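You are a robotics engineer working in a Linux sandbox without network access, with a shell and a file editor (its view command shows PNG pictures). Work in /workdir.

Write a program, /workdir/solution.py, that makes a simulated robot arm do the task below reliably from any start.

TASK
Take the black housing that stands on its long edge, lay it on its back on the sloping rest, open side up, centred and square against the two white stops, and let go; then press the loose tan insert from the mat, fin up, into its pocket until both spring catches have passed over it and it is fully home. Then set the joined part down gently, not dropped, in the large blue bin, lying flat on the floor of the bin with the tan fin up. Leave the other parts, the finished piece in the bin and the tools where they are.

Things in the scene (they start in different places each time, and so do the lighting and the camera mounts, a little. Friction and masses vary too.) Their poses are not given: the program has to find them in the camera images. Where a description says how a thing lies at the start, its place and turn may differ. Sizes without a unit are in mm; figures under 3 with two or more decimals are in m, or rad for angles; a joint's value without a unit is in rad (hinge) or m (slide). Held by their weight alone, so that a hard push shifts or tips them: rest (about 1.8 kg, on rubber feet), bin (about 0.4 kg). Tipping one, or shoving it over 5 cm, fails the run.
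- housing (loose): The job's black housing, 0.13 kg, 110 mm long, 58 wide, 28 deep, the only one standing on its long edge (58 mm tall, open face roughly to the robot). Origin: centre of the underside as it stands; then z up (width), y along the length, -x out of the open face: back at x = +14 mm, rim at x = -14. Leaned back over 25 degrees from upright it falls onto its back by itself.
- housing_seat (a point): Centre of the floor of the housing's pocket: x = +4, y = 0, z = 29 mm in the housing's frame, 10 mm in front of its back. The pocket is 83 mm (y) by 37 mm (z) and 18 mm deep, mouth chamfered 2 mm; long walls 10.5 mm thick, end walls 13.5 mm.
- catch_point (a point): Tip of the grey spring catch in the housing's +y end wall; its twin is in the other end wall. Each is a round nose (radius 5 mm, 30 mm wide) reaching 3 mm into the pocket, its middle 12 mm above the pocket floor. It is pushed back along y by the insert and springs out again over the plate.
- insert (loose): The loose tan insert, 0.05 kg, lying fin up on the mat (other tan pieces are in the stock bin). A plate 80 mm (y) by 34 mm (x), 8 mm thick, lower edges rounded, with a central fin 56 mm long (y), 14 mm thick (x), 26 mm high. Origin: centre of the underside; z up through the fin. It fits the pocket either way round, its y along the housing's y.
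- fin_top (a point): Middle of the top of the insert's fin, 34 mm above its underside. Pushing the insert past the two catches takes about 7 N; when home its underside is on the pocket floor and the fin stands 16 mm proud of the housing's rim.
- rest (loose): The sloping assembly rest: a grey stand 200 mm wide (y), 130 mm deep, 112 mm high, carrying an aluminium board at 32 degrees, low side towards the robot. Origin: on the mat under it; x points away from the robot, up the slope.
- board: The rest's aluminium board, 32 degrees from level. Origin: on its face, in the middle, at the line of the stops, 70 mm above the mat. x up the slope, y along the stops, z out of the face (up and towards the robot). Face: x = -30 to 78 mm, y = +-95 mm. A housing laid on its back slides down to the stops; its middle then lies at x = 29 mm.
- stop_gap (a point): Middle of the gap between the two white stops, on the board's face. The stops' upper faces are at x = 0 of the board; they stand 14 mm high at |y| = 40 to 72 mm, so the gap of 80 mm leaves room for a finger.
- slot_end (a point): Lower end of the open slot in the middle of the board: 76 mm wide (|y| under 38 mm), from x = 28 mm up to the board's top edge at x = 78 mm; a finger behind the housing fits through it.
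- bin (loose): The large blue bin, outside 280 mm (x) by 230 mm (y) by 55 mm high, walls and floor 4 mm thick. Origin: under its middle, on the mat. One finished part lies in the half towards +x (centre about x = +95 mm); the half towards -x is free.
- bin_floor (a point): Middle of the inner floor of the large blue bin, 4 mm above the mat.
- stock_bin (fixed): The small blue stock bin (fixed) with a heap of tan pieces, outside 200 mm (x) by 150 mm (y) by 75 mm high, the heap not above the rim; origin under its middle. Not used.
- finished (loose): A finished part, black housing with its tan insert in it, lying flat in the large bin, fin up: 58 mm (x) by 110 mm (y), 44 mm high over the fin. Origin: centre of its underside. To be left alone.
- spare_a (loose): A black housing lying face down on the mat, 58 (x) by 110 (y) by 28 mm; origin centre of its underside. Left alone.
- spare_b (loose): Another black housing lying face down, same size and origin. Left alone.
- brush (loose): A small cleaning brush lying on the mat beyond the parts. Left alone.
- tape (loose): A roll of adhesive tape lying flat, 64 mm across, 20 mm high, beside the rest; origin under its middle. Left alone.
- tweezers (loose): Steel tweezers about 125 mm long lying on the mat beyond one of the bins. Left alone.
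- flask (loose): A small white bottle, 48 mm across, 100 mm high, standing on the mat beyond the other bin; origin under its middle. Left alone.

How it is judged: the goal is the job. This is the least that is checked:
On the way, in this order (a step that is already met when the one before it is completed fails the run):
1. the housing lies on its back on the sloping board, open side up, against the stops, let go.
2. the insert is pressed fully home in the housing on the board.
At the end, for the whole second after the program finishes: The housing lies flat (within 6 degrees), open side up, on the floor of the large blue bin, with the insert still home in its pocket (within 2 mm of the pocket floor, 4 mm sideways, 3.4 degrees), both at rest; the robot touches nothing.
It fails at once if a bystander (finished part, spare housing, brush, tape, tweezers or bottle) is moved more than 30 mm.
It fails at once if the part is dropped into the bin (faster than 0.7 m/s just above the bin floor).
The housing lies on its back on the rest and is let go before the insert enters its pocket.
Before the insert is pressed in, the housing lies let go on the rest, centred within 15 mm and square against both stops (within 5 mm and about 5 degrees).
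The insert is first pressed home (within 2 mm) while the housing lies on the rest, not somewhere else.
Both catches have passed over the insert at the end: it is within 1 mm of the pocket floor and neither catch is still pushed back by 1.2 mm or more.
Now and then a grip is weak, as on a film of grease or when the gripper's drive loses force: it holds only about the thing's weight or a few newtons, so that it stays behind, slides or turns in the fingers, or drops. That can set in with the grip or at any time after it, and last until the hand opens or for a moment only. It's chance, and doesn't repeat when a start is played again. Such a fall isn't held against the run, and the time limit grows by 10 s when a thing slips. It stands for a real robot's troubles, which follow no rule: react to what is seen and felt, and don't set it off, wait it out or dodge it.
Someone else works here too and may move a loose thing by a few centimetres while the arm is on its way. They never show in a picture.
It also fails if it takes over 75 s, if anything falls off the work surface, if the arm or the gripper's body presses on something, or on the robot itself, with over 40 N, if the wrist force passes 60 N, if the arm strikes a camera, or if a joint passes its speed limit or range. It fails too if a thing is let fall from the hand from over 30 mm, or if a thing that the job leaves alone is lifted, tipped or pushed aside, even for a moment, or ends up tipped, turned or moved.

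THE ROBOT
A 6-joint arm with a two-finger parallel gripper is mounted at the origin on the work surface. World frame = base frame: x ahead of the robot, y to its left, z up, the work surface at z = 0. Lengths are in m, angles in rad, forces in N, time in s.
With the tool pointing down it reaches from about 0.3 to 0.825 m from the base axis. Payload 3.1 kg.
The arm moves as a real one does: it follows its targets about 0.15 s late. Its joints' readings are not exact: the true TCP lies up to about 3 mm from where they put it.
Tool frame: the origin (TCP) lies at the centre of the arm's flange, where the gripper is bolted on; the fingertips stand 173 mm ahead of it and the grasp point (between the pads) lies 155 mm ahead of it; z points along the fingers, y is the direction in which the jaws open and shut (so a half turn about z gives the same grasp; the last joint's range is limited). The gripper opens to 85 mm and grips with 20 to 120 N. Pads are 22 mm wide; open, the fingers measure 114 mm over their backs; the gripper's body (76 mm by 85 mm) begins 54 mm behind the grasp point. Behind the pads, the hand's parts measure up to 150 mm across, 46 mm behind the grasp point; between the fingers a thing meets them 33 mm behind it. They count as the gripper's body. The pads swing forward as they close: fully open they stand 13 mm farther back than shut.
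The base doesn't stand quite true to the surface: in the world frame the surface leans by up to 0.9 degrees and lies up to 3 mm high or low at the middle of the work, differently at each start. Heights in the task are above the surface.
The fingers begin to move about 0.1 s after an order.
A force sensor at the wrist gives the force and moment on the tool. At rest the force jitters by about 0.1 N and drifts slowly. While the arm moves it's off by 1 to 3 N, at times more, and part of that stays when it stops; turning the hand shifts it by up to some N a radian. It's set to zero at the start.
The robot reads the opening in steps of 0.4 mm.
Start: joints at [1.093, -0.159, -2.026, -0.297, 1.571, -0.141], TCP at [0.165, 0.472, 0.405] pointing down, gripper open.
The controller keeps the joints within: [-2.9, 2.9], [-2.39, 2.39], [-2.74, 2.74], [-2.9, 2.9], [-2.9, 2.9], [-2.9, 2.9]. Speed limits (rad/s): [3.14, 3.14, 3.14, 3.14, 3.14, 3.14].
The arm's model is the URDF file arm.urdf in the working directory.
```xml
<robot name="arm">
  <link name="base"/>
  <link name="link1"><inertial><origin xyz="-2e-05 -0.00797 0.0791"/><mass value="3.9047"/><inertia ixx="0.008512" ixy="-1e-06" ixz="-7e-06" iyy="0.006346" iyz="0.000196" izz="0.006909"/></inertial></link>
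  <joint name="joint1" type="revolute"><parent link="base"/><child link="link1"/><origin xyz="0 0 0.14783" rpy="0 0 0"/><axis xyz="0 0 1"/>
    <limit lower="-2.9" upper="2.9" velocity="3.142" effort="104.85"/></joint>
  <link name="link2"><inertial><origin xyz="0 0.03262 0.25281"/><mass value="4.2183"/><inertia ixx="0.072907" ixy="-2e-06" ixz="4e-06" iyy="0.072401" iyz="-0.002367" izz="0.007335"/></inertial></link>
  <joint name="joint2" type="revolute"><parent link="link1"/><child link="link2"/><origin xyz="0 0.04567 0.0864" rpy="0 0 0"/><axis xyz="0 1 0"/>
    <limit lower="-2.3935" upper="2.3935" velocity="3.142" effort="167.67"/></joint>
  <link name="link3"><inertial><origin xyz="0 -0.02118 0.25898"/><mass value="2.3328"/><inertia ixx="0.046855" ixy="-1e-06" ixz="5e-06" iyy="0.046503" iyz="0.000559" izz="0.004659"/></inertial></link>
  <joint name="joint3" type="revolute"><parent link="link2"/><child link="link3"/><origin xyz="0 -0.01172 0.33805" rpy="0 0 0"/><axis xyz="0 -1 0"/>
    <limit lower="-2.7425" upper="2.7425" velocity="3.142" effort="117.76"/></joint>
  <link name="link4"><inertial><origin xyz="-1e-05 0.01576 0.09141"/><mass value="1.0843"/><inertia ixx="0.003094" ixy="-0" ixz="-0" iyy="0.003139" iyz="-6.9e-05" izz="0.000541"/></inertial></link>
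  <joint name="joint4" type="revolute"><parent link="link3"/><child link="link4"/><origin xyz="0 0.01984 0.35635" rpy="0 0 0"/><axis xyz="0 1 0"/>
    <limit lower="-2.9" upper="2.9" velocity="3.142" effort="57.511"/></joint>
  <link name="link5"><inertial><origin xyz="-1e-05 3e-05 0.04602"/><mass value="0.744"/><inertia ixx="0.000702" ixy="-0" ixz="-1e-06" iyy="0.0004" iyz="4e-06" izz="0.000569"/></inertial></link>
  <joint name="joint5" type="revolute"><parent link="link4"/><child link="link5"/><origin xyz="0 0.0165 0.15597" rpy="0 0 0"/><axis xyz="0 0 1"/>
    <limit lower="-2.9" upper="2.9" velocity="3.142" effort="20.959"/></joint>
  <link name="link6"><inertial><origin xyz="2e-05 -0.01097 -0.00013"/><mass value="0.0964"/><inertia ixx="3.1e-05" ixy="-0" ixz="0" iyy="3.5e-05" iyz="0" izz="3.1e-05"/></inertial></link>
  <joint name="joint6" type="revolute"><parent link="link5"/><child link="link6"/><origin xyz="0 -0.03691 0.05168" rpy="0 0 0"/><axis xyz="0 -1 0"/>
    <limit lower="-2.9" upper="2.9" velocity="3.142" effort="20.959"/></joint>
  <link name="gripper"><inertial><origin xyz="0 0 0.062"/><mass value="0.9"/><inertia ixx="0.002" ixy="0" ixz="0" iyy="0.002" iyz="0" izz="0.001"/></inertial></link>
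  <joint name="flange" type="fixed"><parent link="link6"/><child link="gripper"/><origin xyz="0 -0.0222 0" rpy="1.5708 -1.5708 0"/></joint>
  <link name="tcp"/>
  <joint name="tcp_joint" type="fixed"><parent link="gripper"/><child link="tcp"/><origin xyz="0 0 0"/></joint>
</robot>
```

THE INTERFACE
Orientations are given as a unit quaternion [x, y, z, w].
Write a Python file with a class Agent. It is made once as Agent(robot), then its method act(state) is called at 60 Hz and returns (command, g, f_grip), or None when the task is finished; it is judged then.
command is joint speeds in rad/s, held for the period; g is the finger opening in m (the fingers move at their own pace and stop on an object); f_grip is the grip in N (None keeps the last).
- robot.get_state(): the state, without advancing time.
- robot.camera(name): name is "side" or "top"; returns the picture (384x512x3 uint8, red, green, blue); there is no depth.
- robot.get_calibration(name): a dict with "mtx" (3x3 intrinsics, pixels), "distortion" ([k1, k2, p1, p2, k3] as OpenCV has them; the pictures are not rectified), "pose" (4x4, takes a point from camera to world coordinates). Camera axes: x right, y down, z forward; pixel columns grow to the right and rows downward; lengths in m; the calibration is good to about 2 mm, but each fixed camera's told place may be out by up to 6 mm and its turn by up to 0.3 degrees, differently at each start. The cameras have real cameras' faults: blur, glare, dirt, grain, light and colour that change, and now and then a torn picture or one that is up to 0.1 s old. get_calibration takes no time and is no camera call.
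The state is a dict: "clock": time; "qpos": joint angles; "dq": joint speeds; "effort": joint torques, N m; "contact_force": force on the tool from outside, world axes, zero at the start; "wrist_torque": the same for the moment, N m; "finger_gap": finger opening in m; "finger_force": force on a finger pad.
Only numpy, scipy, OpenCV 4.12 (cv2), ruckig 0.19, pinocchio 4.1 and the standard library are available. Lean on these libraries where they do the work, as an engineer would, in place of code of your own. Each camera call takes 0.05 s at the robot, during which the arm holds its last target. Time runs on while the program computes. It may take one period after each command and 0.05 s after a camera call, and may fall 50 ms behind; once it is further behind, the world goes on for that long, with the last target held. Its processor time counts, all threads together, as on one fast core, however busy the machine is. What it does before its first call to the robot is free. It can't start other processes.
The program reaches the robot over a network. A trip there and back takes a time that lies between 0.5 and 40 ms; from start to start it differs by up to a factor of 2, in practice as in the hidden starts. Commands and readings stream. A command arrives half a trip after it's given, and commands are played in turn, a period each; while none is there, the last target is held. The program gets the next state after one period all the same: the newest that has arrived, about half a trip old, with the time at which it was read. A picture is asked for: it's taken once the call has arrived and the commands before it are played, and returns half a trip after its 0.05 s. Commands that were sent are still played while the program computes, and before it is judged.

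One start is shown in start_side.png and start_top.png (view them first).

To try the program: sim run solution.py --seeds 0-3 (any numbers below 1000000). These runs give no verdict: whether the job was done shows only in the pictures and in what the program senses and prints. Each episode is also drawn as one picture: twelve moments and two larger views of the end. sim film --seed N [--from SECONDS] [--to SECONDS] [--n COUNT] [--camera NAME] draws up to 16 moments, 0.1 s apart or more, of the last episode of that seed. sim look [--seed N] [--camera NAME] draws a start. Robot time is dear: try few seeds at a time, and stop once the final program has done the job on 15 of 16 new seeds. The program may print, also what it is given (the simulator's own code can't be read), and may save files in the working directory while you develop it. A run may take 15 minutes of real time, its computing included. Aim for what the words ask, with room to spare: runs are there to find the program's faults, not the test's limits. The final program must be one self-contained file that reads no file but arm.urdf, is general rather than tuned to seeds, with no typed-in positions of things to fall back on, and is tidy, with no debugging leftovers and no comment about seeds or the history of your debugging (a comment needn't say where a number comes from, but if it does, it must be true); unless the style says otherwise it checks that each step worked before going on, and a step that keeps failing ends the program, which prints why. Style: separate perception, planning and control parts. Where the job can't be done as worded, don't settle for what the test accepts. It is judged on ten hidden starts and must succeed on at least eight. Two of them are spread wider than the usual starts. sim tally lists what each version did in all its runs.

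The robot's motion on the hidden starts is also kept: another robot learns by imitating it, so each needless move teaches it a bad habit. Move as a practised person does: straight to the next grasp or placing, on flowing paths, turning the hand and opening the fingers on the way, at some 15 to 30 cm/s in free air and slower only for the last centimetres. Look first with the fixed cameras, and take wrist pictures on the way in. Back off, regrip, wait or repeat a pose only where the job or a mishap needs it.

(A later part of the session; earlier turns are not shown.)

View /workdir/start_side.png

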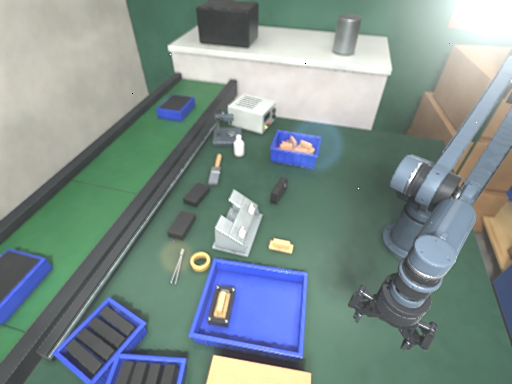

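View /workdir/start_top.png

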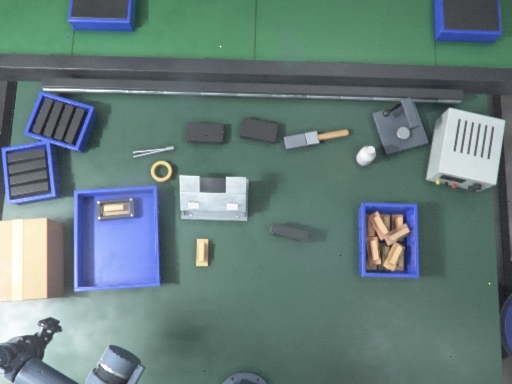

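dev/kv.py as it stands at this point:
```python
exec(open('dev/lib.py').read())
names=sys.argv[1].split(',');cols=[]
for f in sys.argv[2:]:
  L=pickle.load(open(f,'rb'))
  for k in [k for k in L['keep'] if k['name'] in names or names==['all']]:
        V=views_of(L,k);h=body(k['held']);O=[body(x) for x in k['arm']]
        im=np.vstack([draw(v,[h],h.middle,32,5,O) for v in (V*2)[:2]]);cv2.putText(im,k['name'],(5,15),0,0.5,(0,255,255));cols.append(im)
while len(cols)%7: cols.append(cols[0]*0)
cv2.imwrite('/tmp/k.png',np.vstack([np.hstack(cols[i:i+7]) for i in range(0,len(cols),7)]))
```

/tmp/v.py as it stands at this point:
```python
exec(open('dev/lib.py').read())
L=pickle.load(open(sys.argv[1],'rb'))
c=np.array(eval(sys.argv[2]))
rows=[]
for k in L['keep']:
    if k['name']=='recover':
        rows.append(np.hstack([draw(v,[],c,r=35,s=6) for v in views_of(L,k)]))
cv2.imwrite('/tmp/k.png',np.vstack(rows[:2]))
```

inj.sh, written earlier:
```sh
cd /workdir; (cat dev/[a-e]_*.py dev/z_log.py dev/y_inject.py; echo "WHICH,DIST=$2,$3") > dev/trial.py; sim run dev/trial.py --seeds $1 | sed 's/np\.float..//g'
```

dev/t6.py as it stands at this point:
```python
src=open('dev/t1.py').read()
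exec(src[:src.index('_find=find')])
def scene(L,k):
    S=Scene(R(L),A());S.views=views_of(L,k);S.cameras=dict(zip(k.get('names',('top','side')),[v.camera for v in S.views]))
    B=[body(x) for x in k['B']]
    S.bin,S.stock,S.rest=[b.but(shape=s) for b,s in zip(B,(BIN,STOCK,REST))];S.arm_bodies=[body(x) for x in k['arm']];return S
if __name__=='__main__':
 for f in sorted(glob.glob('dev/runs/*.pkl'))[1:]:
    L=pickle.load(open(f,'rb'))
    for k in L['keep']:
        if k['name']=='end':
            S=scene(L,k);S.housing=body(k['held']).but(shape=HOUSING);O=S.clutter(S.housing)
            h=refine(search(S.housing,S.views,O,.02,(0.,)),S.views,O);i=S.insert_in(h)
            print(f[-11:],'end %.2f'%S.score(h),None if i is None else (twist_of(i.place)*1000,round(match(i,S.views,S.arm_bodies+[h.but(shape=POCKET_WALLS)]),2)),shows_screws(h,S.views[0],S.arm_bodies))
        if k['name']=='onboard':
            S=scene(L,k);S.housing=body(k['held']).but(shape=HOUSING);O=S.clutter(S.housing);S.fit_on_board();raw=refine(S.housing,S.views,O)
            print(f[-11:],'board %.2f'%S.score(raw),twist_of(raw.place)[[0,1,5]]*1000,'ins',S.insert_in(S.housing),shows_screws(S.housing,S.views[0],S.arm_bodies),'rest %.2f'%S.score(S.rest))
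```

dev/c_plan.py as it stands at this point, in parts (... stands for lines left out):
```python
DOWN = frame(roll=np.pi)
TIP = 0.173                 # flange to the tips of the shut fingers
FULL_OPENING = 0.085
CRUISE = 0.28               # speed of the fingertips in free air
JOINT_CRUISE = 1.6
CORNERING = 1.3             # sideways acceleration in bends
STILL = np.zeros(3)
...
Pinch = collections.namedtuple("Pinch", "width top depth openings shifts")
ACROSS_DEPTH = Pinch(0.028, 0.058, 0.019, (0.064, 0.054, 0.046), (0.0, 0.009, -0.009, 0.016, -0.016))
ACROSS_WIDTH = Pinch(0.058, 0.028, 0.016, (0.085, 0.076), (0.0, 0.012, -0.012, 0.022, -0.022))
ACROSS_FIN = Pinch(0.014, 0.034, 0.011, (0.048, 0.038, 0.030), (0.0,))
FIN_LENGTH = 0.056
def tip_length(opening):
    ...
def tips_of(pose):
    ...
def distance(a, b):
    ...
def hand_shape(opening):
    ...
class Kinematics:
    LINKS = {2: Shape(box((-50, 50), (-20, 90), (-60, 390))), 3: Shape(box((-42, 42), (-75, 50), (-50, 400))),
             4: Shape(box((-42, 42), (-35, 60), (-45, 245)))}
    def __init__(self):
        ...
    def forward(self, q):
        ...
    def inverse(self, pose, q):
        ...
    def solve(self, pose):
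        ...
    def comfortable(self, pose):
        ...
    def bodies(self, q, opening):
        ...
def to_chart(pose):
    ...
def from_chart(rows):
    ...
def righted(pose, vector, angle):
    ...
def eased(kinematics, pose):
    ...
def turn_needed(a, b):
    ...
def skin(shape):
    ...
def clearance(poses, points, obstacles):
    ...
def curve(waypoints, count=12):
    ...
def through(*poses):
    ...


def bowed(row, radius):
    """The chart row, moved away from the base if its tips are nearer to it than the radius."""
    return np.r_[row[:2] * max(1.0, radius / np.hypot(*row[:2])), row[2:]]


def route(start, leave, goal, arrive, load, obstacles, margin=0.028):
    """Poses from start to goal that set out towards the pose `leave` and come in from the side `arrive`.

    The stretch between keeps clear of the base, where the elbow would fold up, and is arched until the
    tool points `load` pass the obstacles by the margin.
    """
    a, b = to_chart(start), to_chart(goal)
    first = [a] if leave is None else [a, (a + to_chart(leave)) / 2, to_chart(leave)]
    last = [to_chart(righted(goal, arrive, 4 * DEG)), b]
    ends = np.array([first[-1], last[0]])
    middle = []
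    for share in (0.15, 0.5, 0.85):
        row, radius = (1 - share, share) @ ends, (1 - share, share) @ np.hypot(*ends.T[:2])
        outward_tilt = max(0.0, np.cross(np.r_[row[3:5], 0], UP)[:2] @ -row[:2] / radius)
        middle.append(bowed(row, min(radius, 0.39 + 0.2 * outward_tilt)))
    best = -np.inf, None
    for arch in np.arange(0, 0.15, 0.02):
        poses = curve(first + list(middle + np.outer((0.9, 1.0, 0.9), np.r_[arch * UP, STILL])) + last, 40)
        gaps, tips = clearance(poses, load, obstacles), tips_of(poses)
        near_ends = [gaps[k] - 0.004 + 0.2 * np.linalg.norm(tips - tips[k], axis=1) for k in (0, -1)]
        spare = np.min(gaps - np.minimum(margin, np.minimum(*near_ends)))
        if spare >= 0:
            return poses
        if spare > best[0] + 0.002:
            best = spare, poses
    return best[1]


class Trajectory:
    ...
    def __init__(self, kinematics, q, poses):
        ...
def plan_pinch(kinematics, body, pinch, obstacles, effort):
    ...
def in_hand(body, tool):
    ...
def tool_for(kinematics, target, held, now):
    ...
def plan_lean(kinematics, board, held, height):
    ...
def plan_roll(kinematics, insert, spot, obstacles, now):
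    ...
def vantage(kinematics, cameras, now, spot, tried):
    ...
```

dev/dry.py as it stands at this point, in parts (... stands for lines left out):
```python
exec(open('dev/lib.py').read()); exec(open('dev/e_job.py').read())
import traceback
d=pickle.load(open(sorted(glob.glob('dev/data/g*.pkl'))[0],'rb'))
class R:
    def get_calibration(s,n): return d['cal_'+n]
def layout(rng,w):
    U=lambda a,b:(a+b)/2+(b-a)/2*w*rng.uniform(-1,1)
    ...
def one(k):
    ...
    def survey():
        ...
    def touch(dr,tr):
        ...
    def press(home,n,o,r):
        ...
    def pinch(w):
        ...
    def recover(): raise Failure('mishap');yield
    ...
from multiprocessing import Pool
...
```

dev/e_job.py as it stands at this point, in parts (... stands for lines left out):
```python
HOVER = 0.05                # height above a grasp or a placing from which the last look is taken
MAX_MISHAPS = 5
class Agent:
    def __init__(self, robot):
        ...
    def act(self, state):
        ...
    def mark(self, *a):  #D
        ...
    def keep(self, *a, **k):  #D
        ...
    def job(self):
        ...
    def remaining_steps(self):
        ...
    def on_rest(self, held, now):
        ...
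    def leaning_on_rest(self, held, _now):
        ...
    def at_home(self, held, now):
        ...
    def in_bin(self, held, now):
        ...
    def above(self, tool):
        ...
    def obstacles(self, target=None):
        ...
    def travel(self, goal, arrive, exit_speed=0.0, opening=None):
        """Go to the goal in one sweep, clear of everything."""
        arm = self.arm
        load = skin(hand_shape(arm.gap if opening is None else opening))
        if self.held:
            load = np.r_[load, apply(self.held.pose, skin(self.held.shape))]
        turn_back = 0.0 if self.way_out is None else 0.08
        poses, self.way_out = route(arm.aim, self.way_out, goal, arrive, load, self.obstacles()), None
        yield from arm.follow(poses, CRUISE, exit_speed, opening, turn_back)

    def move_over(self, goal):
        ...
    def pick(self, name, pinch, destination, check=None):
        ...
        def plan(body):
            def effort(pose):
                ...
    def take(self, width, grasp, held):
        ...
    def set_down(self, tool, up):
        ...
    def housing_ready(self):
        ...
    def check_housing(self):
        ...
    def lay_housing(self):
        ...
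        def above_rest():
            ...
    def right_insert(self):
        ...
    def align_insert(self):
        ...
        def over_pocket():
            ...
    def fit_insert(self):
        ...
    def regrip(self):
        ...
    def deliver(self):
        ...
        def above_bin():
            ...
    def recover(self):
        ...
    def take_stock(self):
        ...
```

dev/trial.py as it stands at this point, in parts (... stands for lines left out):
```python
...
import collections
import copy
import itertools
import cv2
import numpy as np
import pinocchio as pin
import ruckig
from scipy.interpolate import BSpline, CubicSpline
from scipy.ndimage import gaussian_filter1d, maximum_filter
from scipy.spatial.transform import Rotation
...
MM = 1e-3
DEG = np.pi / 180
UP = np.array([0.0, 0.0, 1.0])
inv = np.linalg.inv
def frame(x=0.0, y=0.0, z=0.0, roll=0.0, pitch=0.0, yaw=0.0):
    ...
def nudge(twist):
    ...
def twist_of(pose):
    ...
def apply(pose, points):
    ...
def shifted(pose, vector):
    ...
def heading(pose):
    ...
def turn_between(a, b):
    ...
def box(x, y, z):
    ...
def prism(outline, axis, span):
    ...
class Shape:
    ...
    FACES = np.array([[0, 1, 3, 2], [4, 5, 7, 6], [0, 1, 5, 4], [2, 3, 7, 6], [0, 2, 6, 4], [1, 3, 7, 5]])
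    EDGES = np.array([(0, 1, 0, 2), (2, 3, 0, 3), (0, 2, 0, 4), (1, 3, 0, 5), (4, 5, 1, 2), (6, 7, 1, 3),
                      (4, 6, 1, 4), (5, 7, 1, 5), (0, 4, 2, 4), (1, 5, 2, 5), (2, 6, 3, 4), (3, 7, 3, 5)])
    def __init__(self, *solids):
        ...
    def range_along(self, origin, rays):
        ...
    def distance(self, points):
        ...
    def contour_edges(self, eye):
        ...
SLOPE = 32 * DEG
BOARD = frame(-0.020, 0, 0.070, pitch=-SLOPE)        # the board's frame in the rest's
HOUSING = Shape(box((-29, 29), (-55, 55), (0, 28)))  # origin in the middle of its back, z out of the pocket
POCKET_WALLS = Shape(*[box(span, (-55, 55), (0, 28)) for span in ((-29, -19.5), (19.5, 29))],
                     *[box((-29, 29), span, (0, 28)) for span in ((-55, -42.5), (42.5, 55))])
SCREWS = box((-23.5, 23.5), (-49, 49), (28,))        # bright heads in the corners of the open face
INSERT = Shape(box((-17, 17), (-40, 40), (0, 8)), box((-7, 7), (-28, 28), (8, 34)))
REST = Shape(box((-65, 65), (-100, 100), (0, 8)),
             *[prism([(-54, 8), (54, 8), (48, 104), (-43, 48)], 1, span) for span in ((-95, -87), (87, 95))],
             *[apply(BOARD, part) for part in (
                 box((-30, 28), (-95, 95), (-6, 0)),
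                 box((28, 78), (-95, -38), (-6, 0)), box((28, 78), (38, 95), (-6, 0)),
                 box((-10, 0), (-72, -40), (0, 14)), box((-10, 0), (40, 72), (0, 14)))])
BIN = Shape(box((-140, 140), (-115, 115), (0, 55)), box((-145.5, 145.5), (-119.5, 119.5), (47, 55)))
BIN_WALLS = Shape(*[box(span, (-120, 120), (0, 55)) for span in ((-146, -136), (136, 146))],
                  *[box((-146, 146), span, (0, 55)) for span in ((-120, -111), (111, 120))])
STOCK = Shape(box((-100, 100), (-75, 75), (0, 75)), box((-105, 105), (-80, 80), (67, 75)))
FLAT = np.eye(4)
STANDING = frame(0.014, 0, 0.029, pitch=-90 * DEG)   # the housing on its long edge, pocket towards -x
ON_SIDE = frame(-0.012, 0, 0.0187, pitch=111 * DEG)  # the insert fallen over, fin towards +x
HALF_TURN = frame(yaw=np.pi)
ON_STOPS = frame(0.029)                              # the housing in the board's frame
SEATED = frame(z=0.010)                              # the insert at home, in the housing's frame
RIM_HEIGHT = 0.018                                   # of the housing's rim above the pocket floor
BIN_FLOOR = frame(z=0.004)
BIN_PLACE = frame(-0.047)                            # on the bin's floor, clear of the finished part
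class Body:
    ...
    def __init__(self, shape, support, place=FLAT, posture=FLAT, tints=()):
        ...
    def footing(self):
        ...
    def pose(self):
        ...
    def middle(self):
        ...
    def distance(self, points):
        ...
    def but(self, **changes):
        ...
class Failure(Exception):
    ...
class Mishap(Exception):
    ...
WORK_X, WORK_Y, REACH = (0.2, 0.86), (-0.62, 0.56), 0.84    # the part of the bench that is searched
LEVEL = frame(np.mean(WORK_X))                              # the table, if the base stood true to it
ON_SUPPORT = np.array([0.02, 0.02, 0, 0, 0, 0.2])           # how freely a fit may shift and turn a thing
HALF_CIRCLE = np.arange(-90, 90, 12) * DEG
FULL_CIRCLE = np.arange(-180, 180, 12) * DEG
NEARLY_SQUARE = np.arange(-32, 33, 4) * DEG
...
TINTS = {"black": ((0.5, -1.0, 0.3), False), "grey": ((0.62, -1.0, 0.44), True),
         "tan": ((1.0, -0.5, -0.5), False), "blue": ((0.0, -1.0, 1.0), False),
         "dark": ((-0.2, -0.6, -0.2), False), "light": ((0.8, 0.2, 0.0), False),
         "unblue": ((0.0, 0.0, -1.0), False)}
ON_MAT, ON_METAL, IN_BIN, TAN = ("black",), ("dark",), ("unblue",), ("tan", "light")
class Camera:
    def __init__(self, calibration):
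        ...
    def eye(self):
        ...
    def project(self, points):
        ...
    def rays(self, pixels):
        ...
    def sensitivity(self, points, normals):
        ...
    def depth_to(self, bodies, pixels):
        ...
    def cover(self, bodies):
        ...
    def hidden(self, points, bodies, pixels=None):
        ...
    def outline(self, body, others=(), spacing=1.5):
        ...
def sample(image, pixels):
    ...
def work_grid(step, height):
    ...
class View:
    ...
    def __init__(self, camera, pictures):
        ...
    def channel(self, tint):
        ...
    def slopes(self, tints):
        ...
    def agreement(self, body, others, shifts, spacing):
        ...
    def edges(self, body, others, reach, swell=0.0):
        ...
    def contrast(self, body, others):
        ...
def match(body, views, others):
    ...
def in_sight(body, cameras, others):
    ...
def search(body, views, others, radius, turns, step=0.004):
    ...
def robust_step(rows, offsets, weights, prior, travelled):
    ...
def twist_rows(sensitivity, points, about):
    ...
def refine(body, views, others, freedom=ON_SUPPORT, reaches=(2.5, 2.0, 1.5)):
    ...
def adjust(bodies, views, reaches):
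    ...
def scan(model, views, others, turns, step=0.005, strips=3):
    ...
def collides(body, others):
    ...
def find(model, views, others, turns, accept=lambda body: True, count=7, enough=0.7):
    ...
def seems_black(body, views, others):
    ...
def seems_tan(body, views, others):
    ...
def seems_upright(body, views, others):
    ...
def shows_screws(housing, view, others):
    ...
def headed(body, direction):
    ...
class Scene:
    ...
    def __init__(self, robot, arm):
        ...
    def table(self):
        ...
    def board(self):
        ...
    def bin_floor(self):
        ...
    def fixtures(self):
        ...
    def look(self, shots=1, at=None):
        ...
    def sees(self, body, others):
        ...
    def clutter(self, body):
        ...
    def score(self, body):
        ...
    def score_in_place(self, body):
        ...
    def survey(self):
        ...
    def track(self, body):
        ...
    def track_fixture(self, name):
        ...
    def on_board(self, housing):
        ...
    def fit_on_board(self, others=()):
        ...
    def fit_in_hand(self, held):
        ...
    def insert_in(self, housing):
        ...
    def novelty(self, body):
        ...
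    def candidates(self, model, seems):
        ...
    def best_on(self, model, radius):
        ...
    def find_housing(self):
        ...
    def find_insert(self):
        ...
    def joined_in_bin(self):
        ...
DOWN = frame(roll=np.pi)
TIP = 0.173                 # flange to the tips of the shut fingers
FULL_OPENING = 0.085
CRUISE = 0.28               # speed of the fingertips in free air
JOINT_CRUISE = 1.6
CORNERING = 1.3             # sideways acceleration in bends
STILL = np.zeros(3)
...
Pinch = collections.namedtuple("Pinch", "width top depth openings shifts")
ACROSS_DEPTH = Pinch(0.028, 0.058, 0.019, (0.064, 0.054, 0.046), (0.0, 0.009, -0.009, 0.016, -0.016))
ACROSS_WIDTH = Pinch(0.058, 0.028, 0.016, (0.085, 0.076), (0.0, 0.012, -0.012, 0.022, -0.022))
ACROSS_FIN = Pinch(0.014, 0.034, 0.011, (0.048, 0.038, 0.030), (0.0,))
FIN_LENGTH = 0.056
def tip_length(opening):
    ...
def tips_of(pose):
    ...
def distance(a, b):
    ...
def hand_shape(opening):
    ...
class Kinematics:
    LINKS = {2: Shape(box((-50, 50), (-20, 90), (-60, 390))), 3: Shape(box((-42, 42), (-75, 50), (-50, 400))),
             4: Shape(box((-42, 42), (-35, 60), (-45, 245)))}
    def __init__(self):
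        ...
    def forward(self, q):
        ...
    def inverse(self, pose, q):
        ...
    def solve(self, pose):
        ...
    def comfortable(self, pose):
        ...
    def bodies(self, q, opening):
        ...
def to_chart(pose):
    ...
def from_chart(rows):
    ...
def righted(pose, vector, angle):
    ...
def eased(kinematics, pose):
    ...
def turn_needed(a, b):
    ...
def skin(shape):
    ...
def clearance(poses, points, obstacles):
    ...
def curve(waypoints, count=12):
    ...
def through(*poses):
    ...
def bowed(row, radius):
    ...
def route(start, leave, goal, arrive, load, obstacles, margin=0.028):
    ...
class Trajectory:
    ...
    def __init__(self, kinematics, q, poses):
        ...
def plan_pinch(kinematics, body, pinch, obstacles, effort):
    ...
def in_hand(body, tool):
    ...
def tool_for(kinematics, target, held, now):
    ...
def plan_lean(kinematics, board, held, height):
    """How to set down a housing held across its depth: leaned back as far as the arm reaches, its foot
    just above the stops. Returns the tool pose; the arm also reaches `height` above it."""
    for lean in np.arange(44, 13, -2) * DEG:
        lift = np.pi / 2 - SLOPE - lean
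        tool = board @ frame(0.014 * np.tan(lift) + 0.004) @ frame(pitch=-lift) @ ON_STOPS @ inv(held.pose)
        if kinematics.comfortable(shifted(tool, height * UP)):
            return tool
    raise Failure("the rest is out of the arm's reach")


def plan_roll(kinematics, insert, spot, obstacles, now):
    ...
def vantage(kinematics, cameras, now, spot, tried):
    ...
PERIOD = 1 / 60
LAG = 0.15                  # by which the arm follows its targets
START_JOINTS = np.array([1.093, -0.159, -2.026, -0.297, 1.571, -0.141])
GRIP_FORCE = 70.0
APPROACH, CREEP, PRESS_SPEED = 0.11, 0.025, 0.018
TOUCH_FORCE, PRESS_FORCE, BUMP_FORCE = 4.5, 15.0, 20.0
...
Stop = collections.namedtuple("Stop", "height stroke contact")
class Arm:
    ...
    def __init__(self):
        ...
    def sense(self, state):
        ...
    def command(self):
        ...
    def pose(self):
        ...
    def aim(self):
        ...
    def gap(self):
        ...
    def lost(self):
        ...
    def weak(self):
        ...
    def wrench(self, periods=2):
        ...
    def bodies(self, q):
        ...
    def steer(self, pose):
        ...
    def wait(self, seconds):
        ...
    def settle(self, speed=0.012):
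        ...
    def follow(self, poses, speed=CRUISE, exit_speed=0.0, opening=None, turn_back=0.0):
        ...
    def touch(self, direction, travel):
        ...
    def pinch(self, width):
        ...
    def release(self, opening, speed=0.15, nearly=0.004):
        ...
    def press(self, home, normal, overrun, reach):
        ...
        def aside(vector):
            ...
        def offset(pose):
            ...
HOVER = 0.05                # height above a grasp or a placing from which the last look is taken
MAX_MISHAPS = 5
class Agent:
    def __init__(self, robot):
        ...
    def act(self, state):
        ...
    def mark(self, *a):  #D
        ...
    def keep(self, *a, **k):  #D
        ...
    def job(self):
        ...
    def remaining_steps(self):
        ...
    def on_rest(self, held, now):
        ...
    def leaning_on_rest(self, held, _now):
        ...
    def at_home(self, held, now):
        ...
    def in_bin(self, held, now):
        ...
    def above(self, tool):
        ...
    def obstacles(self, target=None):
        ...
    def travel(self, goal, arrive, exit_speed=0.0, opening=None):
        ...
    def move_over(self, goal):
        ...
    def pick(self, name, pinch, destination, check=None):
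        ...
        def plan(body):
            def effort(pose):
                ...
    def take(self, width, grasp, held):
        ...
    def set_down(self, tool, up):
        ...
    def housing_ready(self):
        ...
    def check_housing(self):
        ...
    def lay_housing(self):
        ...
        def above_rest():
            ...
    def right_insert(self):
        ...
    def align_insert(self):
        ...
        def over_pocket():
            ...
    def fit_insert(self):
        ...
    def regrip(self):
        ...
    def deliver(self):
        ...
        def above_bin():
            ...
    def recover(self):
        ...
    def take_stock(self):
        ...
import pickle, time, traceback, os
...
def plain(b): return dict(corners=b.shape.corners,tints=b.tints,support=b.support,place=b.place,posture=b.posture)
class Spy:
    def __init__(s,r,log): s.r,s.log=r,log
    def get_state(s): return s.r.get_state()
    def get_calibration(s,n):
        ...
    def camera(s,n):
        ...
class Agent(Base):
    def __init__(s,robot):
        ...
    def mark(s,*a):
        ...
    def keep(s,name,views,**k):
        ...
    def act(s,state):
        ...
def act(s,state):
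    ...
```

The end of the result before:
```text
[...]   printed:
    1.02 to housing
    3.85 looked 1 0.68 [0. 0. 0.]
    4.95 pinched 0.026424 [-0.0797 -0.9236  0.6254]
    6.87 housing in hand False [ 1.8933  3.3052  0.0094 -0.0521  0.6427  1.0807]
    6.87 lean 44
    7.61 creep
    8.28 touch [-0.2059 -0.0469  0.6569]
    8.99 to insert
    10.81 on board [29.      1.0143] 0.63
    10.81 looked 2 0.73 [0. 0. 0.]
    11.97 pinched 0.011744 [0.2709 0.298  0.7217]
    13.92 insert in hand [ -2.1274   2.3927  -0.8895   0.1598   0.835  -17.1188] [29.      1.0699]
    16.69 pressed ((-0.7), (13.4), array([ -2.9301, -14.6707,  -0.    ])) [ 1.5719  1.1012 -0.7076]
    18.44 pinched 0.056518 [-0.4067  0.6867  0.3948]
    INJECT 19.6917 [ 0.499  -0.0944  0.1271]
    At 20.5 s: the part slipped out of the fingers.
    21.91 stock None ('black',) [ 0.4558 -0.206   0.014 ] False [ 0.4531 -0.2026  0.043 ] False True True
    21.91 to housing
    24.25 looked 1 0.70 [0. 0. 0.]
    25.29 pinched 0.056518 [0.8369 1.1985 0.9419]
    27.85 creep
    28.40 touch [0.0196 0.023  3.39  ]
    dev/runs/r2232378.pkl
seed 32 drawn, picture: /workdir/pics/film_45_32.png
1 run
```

```bash
cd /workdir; cat > /tmp/r.py <<'E'
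src=open('dev/t6.py').read();exec(src[:src.index("if __name__")])
L=pickle.load(open('dev/runs/r2230337.pkl','rb'));K=Kinematics()
for k in [k for k in L['keep'] if k['name']=='recover'][:2]:
    S=scene(L,k);S.housing=body(k['held']).but(shape=HOUSING);S.first_places={INSERT:np.array([0.45,-0.25,0.017])};S.first_views=[]
    S.novelty=S.score;print(S.find_insert());q=L['t'][k['tick']]['qpos'];now=K.forward(np.array(q))
    O=[S.bin.but(shape=BIN_WALLS),S.stock,S.rest,S.housing]
    g,p,u=plan_roll(K,S.insert,S.first_places[INSERT],O,now);print(to_chart(now),to_chart(g),to_chart(p),K.solve(g),K.solve(g@frame(z=-.05)))
    P=route(now,None,eased(K,g@frame(z=-.05)),.03*UP,skin(hand_shape(.076)),O);q=np.array(q)
    for x in P:
        r=K.inverse(x,q);print(to_chart(x),r);q=q if r is None else r
E
python /tmp/r.py | head -50
```

```text
True
[ 0.352 -0.043  0.185  0.006 -0.012  1.568] [ 0.46  -0.088  0.008  0.075 -0.792  0.095] [ 0.45  -0.267  0.028 -0.611 -0.009  1.568] [-0.564  1.217 -2.434 -2.759  2.023 -0.497] [-0.644  1.142 -2.599 -2.817  2.073 -0.568]
[ 0.352 -0.043  0.185  0.006 -0.012  1.568] [-0.326 -0.665 -2.477 -0.25   1.58  -1.894]
[ 0.355 -0.044  0.181  0.008 -0.037  1.517] [-0.335 -0.668 -2.503 -0.297  1.591 -1.851]
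[ 0.358 -0.046  0.177  0.01  -0.063  1.464] [-0.344 -0.669 -2.53  -0.346  1.602 -1.808]
[ 0.36  -0.048  0.173  0.013 -0.088  1.41 ] [-0.354 -0.667 -2.557 -0.397  1.613 -1.763]
[ 0.363 -0.05   0.169  0.015 -0.115  1.356] [-0.364 -0.663 -2.584 -0.451  1.625 -1.718]
[ 0.366 -0.051  0.165  0.017 -0.141  1.302] [-0.375 -0.657 -2.61  -0.508  1.638 -1.672]
[ 0.368 -0.053  0.161  0.02  -0.167  1.247] [-0.385 -0.646 -2.637 -0.568  1.651 -1.626]
[ 0.371 -0.055  0.157  0.022 -0.194  1.192] [-0.396 -0.632 -2.662 -0.63   1.665 -1.579]
[ 0.374 -0.057  0.152  0.024 -0.22   1.137] [-0.406 -0.613 -2.687 -0.696  1.679 -1.533]
[ 0.376 -0.059  0.148  0.026 -0.246  1.083] [-0.417 -0.589 -2.71  -0.766  1.694 -1.487]
[ 0.379 -0.06   0.144  0.029 -0.272  1.029] None
[ 0.382 -0.062  0.14   0.031 -0.298  0.977] None
[ 0.384 -0.064  0.136  0.033 -0.323  0.925] None
[ 0.387 -0.066  0.133  0.035 -0.347  0.875] None
[ 0.389 -0.067  0.129  0.037 -0.37   0.826] None
[ 0.392 -0.069  0.125  0.039 -0.393  0.779] None
[ 0.394 -0.07   0.122  0.041 -0.415  0.733] None
[ 0.396 -0.072  0.118  0.043 -0.437  0.688] None
[ 0.398 -0.073  0.115  0.045 -0.458  0.645] None
[ 0.4   -0.075  0.112  0.047 -0.478  0.604] None
[ 0.402 -0.076  0.109  0.049 -0.497  0.563] None
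[ 0.404 -0.077  0.106  0.05  -0.516  0.524] None
[ 0.406 -0.079  0.103  0.052 -0.534  0.486] None
[ 0.408 -0.08   0.1    0.053 -0.552  0.45 ] None
[ 0.409 -0.081  0.098  0.055 -0.569  0.414] None
[ 0.411 -0.082  0.095  0.056 -0.585  0.38 ] None
[ 0.413 -0.083  0.092  0.058 -0.601  0.347] None
[ 0.414 -0.084  0.09   0.059 -0.617  0.315] None
[ 0.416 -0.085  0.088  0.06  -0.632  0.284] None
[ 0.417 -0.086  0.085  0.062 -0.647  0.255] None
[ 0.418 -0.087  0.082  0.063 -0.661  0.228] None
[ 0.42  -0.088  0.08   0.064 -0.675  0.202] None
[ 0.421 -0.089  0.077  0.066 -0.689  0.179] None
[ 0.422 -0.089  0.073  0.067 -0.703  0.158] [-0.609  0.821 -2.722 -2.549  2.004 -0.636]
[ 0.423 -0.09   0.07   0.068 -0.718  0.14 ] [-0.614  0.871 -2.706 -2.594  2.015 -0.618]
[ 0.423 -0.091  0.065  0.069 -0.732  0.124] [-0.62   0.923 -2.689 -2.64   2.026 -0.602]
[ 0.424 -0.091  0.061  0.071 -0.746  0.112] [-0.626  0.975 -2.67  -2.685  2.037 -0.588]
[ 0.424 -0.091  0.056  0.072 -0.761  0.103] [-0.632  1.03  -2.648 -2.73   2.048 -0.578]
[ 0.425 -0.091  0.05   0.074 -0.777  0.097] [-0.638  1.085 -2.625 -2.774  2.06  -0.572]
[ 0.425 -0.092  0.043  0.075 -0.792  0.095] [-0.644  1.142 -2.599 -2.817  2.073 -0.568]
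True
[ 0.258 -0.211  0.195 -0.003 -0.001  1.574] [ 0.46  -0.088  0.008  0.075 -0.792  0.095] [ 0.45  -0.267  0.028 -0.611 -0.009  1.568] [-0.564  1.217 -2.434 -2.759  2.023 -0.497] [-0.644  1.143 -2.599 -2.818  2.072 -0.567]
[ 0.258 -0.211  0.195 -0.003 -0.001  1.574] [-0.899 -0.77  -2.481 -0.144  1.57  -2.473]
[ 0.265 -0.208  0.191 -0.    -0.026  1.522] [-0.891 -0.769 -2.502 -0.179  1.591 -2.412]
[ 0.272 -0.204  0.187  0.002 -0.052  1.469] [-0.882 -0.768 -2.523 -0.216  1.613 -2.351]
[ 0.279 -0.2    0.182  0.005 -0.078  1.415] [-0.874 -0.766 -2.545 -0.255  1.634 -2.287]
[ 0.286 -0.196  0.178  0.007 -0.105  1.361] [-0.865 -0.762 -2.568 -0.298  1.656 -2.223]
[ 0.293 -0.192  0.173  0.01  -0.132  1.306] [-0.856 -0.757 -2.592 -0.343  1.677 -2.158]
```

```bash
cd /workdir; python - <<'E'
p='dev/c_plan.py';s=open(p).read()
s=s.replace('''def route(start,''','''def unfolded(kinematics, row):
    """The chart row, moved away from the base as far as is needed to keep the elbow from folding up."""
    for radius in np.arange(np.hypot(*row[:2]), 0.55, 0.015):
        q = kinematics.solve(from_chart(bowed(row, radius)[None])[0])
        if q is not None and q[2] > -2.62:
            return bowed(row, radius)
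    return row


def route(kinematics, start,''')
s=s.replace("""        poses = curve(first + list(middle + np.outer((0.9, 1.0, 0.9), np.r_[arch * UP, STILL])) + last, 40)
""","""        arched = middle + np.outer((0.9, 1.0, 0.9), np.r_[arch * UP, STILL])
        poses = curve(first + [unfolded(kinematics, row) for row in arched] + last, 40)
""")
open(p,'w').write(s)
p='dev/e_job.py';s=open(p).read()
s=s.replace("""        poses, self.way_out = route(arm.aim, self.way_out, goal, arrive, load, self.obstacles()), None
""","""        poses = route(self.kinematics, arm.aim, self.way_out, goal, arrive, load, self.obstacles())
        self.way_out = None
""")
open(p,'w').write(s)
E
sed -i 's/route(now/route(K,now/' /tmp/r.py; python /tmp/r.py | grep -c None; OMP_NUM_THREADS=1 python dev/dry.py 32 1.0 roll | awk '$3<0.009 || /At|Giv|Err/';echo; OMP_NUM_THREADS=1 python dev/dry.py 60 1.3 | awk '$2<15 || $3<0.009 || /At|Giv|Err/'
```

```text
0
Giving up: the insert lies on its side where the hand cannot get at it.
Giving up: the insert lies on its side where the hand cannot get at it.
Giving up: the insert lies on its side where the hand cannot get at it.
Giving up: the insert lies on its side where the hand cannot get at it.
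Giving up: the insert lies on its side where the hand cannot get at it.
Giving up: the insert lies on its side where the hand cannot get at it.
Giving up: the insert lies on its side where the hand cannot get at it.
3 27.9 0.008 ('pinched', 11.6) v1.60 low 0.003 q6 2.24 q3 -2.60 -1.24 [44] [0.497 0.045] touch
6 28.2 0.005 ('pinched', 12.0) v1.60 low 0.003 q6 2.55 q3 -2.54 -0.79 [44] [0.574 0.047] touch
14 26.2 0.005 ('touch', 9.5) v1.60 low 0.003 q6 1.79 q3 -2.53 -0.46 [42] [ 0.625 -0.018] touch
17 25.0 0.004 ('touch', 8.8) v1.60 low 0.003 q6 2.17 q3 -2.46 -0.83 [44] [0.564 0.08 ] touch

At 12.1 s: the way there is out of the arm's reach.
Giving up: mishap.
45 21.2 0.007 ('looked', 10.4) v1.50 low 0.017 q6 1.39 q3 -2.59 -1.21 [44] [ 0.504 -0.068] touch
51 21.6 0.008 ('looked', 10.2) v1.49 low 0.017 q6 2.33 q3 -2.62 -1.30 [44] [0.482 0.127] touch
52 12.1 0.018 ('creep', 6.5) v1.51 low 0.023 q6 1.91 q3 -2.65 -1.56 [44] [ 0.431 -0.088] insert in hand
```

```bash
cd /workdir; bash dev/inj.sh 30 2 0.12;  (cat dev/[a-e]_*.py dev/z_log.py | sed 's/np.arange(44, 13, -2)/np.arange(22, 13, -2)/') > dev/trial.py; sim run dev/trial.py --seeds 33 | sed 's/np\.float..//g'
```

```text
seed 30: ran (41.73 s, 5.43 s of it while the program computed)
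  peaks (forces smoothed over 0.04 s; joint_speed as a share of its limit): {'wrist_N': 34.22, 'joint_speed': 0.48}
  printed:
    0.78 to housing
    2.95 looked 1 0.32 [0. 0. 0.]
    4.04 pinched 0.026424 [ 0.4408 -1.3224  0.6123]
    5.88 housing in hand False [  3.9159   3.9705  -1.5669   0.2452  -0.0925 -12.2753]
    5.88 lean 43
    6.67 creep
    7.33 touch [-0.2677 -0.9505  0.6684]
    8.05 to insert
    9.82 on board [29.      1.5503] 0.56
    9.82 looked 2 0.51 [0. 0. 0.]
    11.16 pinched 0.011744 [0.1678 0.0927 0.3118]
    INJECT 12.0917 [ 0.4736 -0.1428  0.1148]
    At 12.8 s: the part slipped out of the fingers.
    14.31 stock the insert cannot be found ('dark',) [ 0.5804 -0.0424  0.0992] False [ 0.4225 -0.2088  0.0173] False False False
    17.74 stock None ('dark',) [ 0.5804 -0.0424  0.0992] False [ 0.5018 -0.0771  0.0182] False False False
    17.74 to insert
    19.98 on board [29.      1.5356] 0.55
    19.98 looked 2 0.21 [0. 0. 0.]
    At 20.6 s: the hand bumped into something.
    22.07 stock None ('dark',) [ 0.5805 -0.0431  0.0992] False [ 0.501  -0.0768  0.0181] False False False
    22.07 to insert
    24.48 on board [29.      1.0711] 0.54
    24.48 looked 2 0.17 None
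    At 24.5 s: the insert is no longer where it was.
    26.21 stock None ('dark',) [ 0.5805 -0.0431  0.0992] False [ 0.5011 -0.0767  0.0181] False False False
    26.21 to insert
    28.45 on board [29.      1.1688] 0.55
    28.45 looked 2 0.17 [0. 0. 0.]
    29.59 pinched 0.011744 [ 0.0391 -0.1324  0.3141]
    31.02 insert in hand [ 2.5098  0.7502 -1.7779  0.5746  0.1625  2.309 ] [29.     0.999]
    33.90 pressed ((-1.7), (17.9), array([-9.4142,  3.2959, -0.    ])) [ 3.9431  0.9198 -1.6672]
    35.67 pinched 0.056151 [-0.2328 -0.3428  1.1029]
    38.54 creep
    39.04 touch [ 0.1094 -0.0369  5.044 ]
    dev/runs/r2234290.pkl
seed 30 drawn, picture: /workdir/pics/film_46_30.png
1 run
seed 33: ran (25.82 s, 1.0 s of it while the program computed)
  peaks (forces smoothed over 0.04 s; joint_speed as a share of its limit): {'wrist_N': 19.23, 'joint_speed': 0.42}; upsets: ['housing was moved 18 mm at 3.2 s']
  printed:
    0.91 to housing
    3.88 looked 1 0.14 [ 0.0266  0.0032 -0.0001]
    4.45 looked 1 0.44 [0. 0. 0.]
    5.73 pinched 0.026424 [0.3284 0.1387 0.5561]
    7.48 housing in hand False [ 0.55   -0.0571  0.0107 -0.079  -0.3115 -5.2276]
    7.48 lean 22
    8.22 creep
    8.95 touch [-0.0079 -0.0368 -0.5626]
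    10.30 to insert
    12.05 on board [29.      3.0233] 0.63
    12.05 looked 2 0.77 [0. 0. 0.]
    13.27 pinched 0.011744 [0.096  0.2829 0.5701]
    15.17 insert in hand [-1.8165 -0.0586  2.5037  0.0475  0.4206 10.7172] [29.      3.2424]
    17.79 pressed ((1.5), (13.5), array([ -9.2156, -12.7918,   0.    ])) [2.3393 0.566  1.4801]
    19.56 pinched 0.056518 [-0.1248  0.0936  0.3581]
    22.73 creep
    23.18 touch [ 0.2103 -0.3119  7.4183]
    dev/runs/r2234990.pkl
seed 33 drawn, picture: /workdir/pics/film_47_33.png
1 run
```

View /workdir/pics/film_47_33.png

```bash
cd /workdir; python dev/kv.py recover,pick dev/runs/r2234290.pkl; python /tmp/v.py dev/runs/r2234290.pkl "[0.50,-0.077,0.018]"; python dev/pl.py dev/runs/r2234990.pkl 19 26; cat dev/pl.py
```

View /tmp/k.png

View /tmp/p.png

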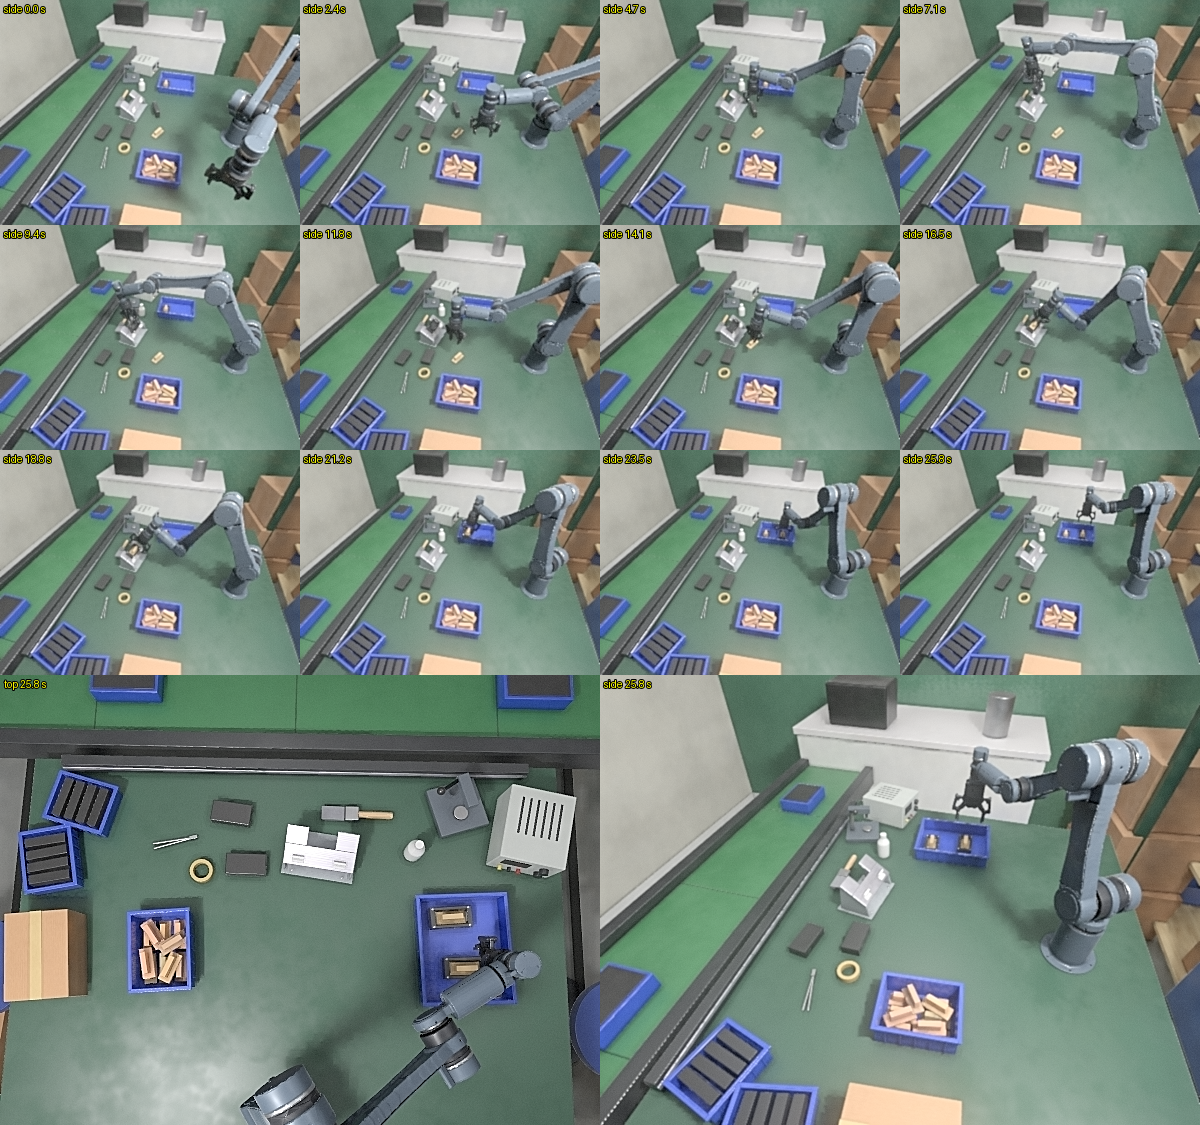

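```text
[(1, 'to housing'), (179, 'looked'), (210, 'looked'), (280, 'pinched'), (385, 'housing in hand'), (385, 'lean'), (418, 'creep'), (462, 'touch'), (543, 'to insert'), (648, 'on board'), (648, 'looked'), (710, 'pinched'), (824, 'insert in hand'), (960, 'pressed'), (1066, 'pinched'), (1249, 'creep'), (1276, 'touch')]
exec(open('dev/lib.py').read())
L=pickle.load(open(sys.argv[1],'rb'));a,b=(int(sys.argv[2]),int(sys.argv[3])) if len(sys.argv)>2 else (0,10**6)
T=L['t'][a:b];K=Kinematics()
g=lambda k:np.array([t[k] for t in T])
P=np.array([apply(K.forward(q),TIP*UP) for q in g('qpos')]);S=np.array([apply(K.forward(q),TIP*UP) for q in g('sent')])
cv2.imwrite('/tmp/p.png',plot([('F',g('contact_force')),('M',g('wrist_torque')),('pos-sent mm',np.clip(P-S,-.015,.015)*1000),('speed',np.c_[np.linalg.norm(np.gradient(P,axis=0),axis=1),np.linalg.norm(np.gradient(S,axis=0),axis=1)].clip(0,.008)*60),('gap',np.c_[g('finger_gap'),g('g')]),('ff',g('finger_force')),('z',P[:,2])],[(t-a,m) for t,m in L['marks'] if a<=t<b]))
print(L['marks'])
```

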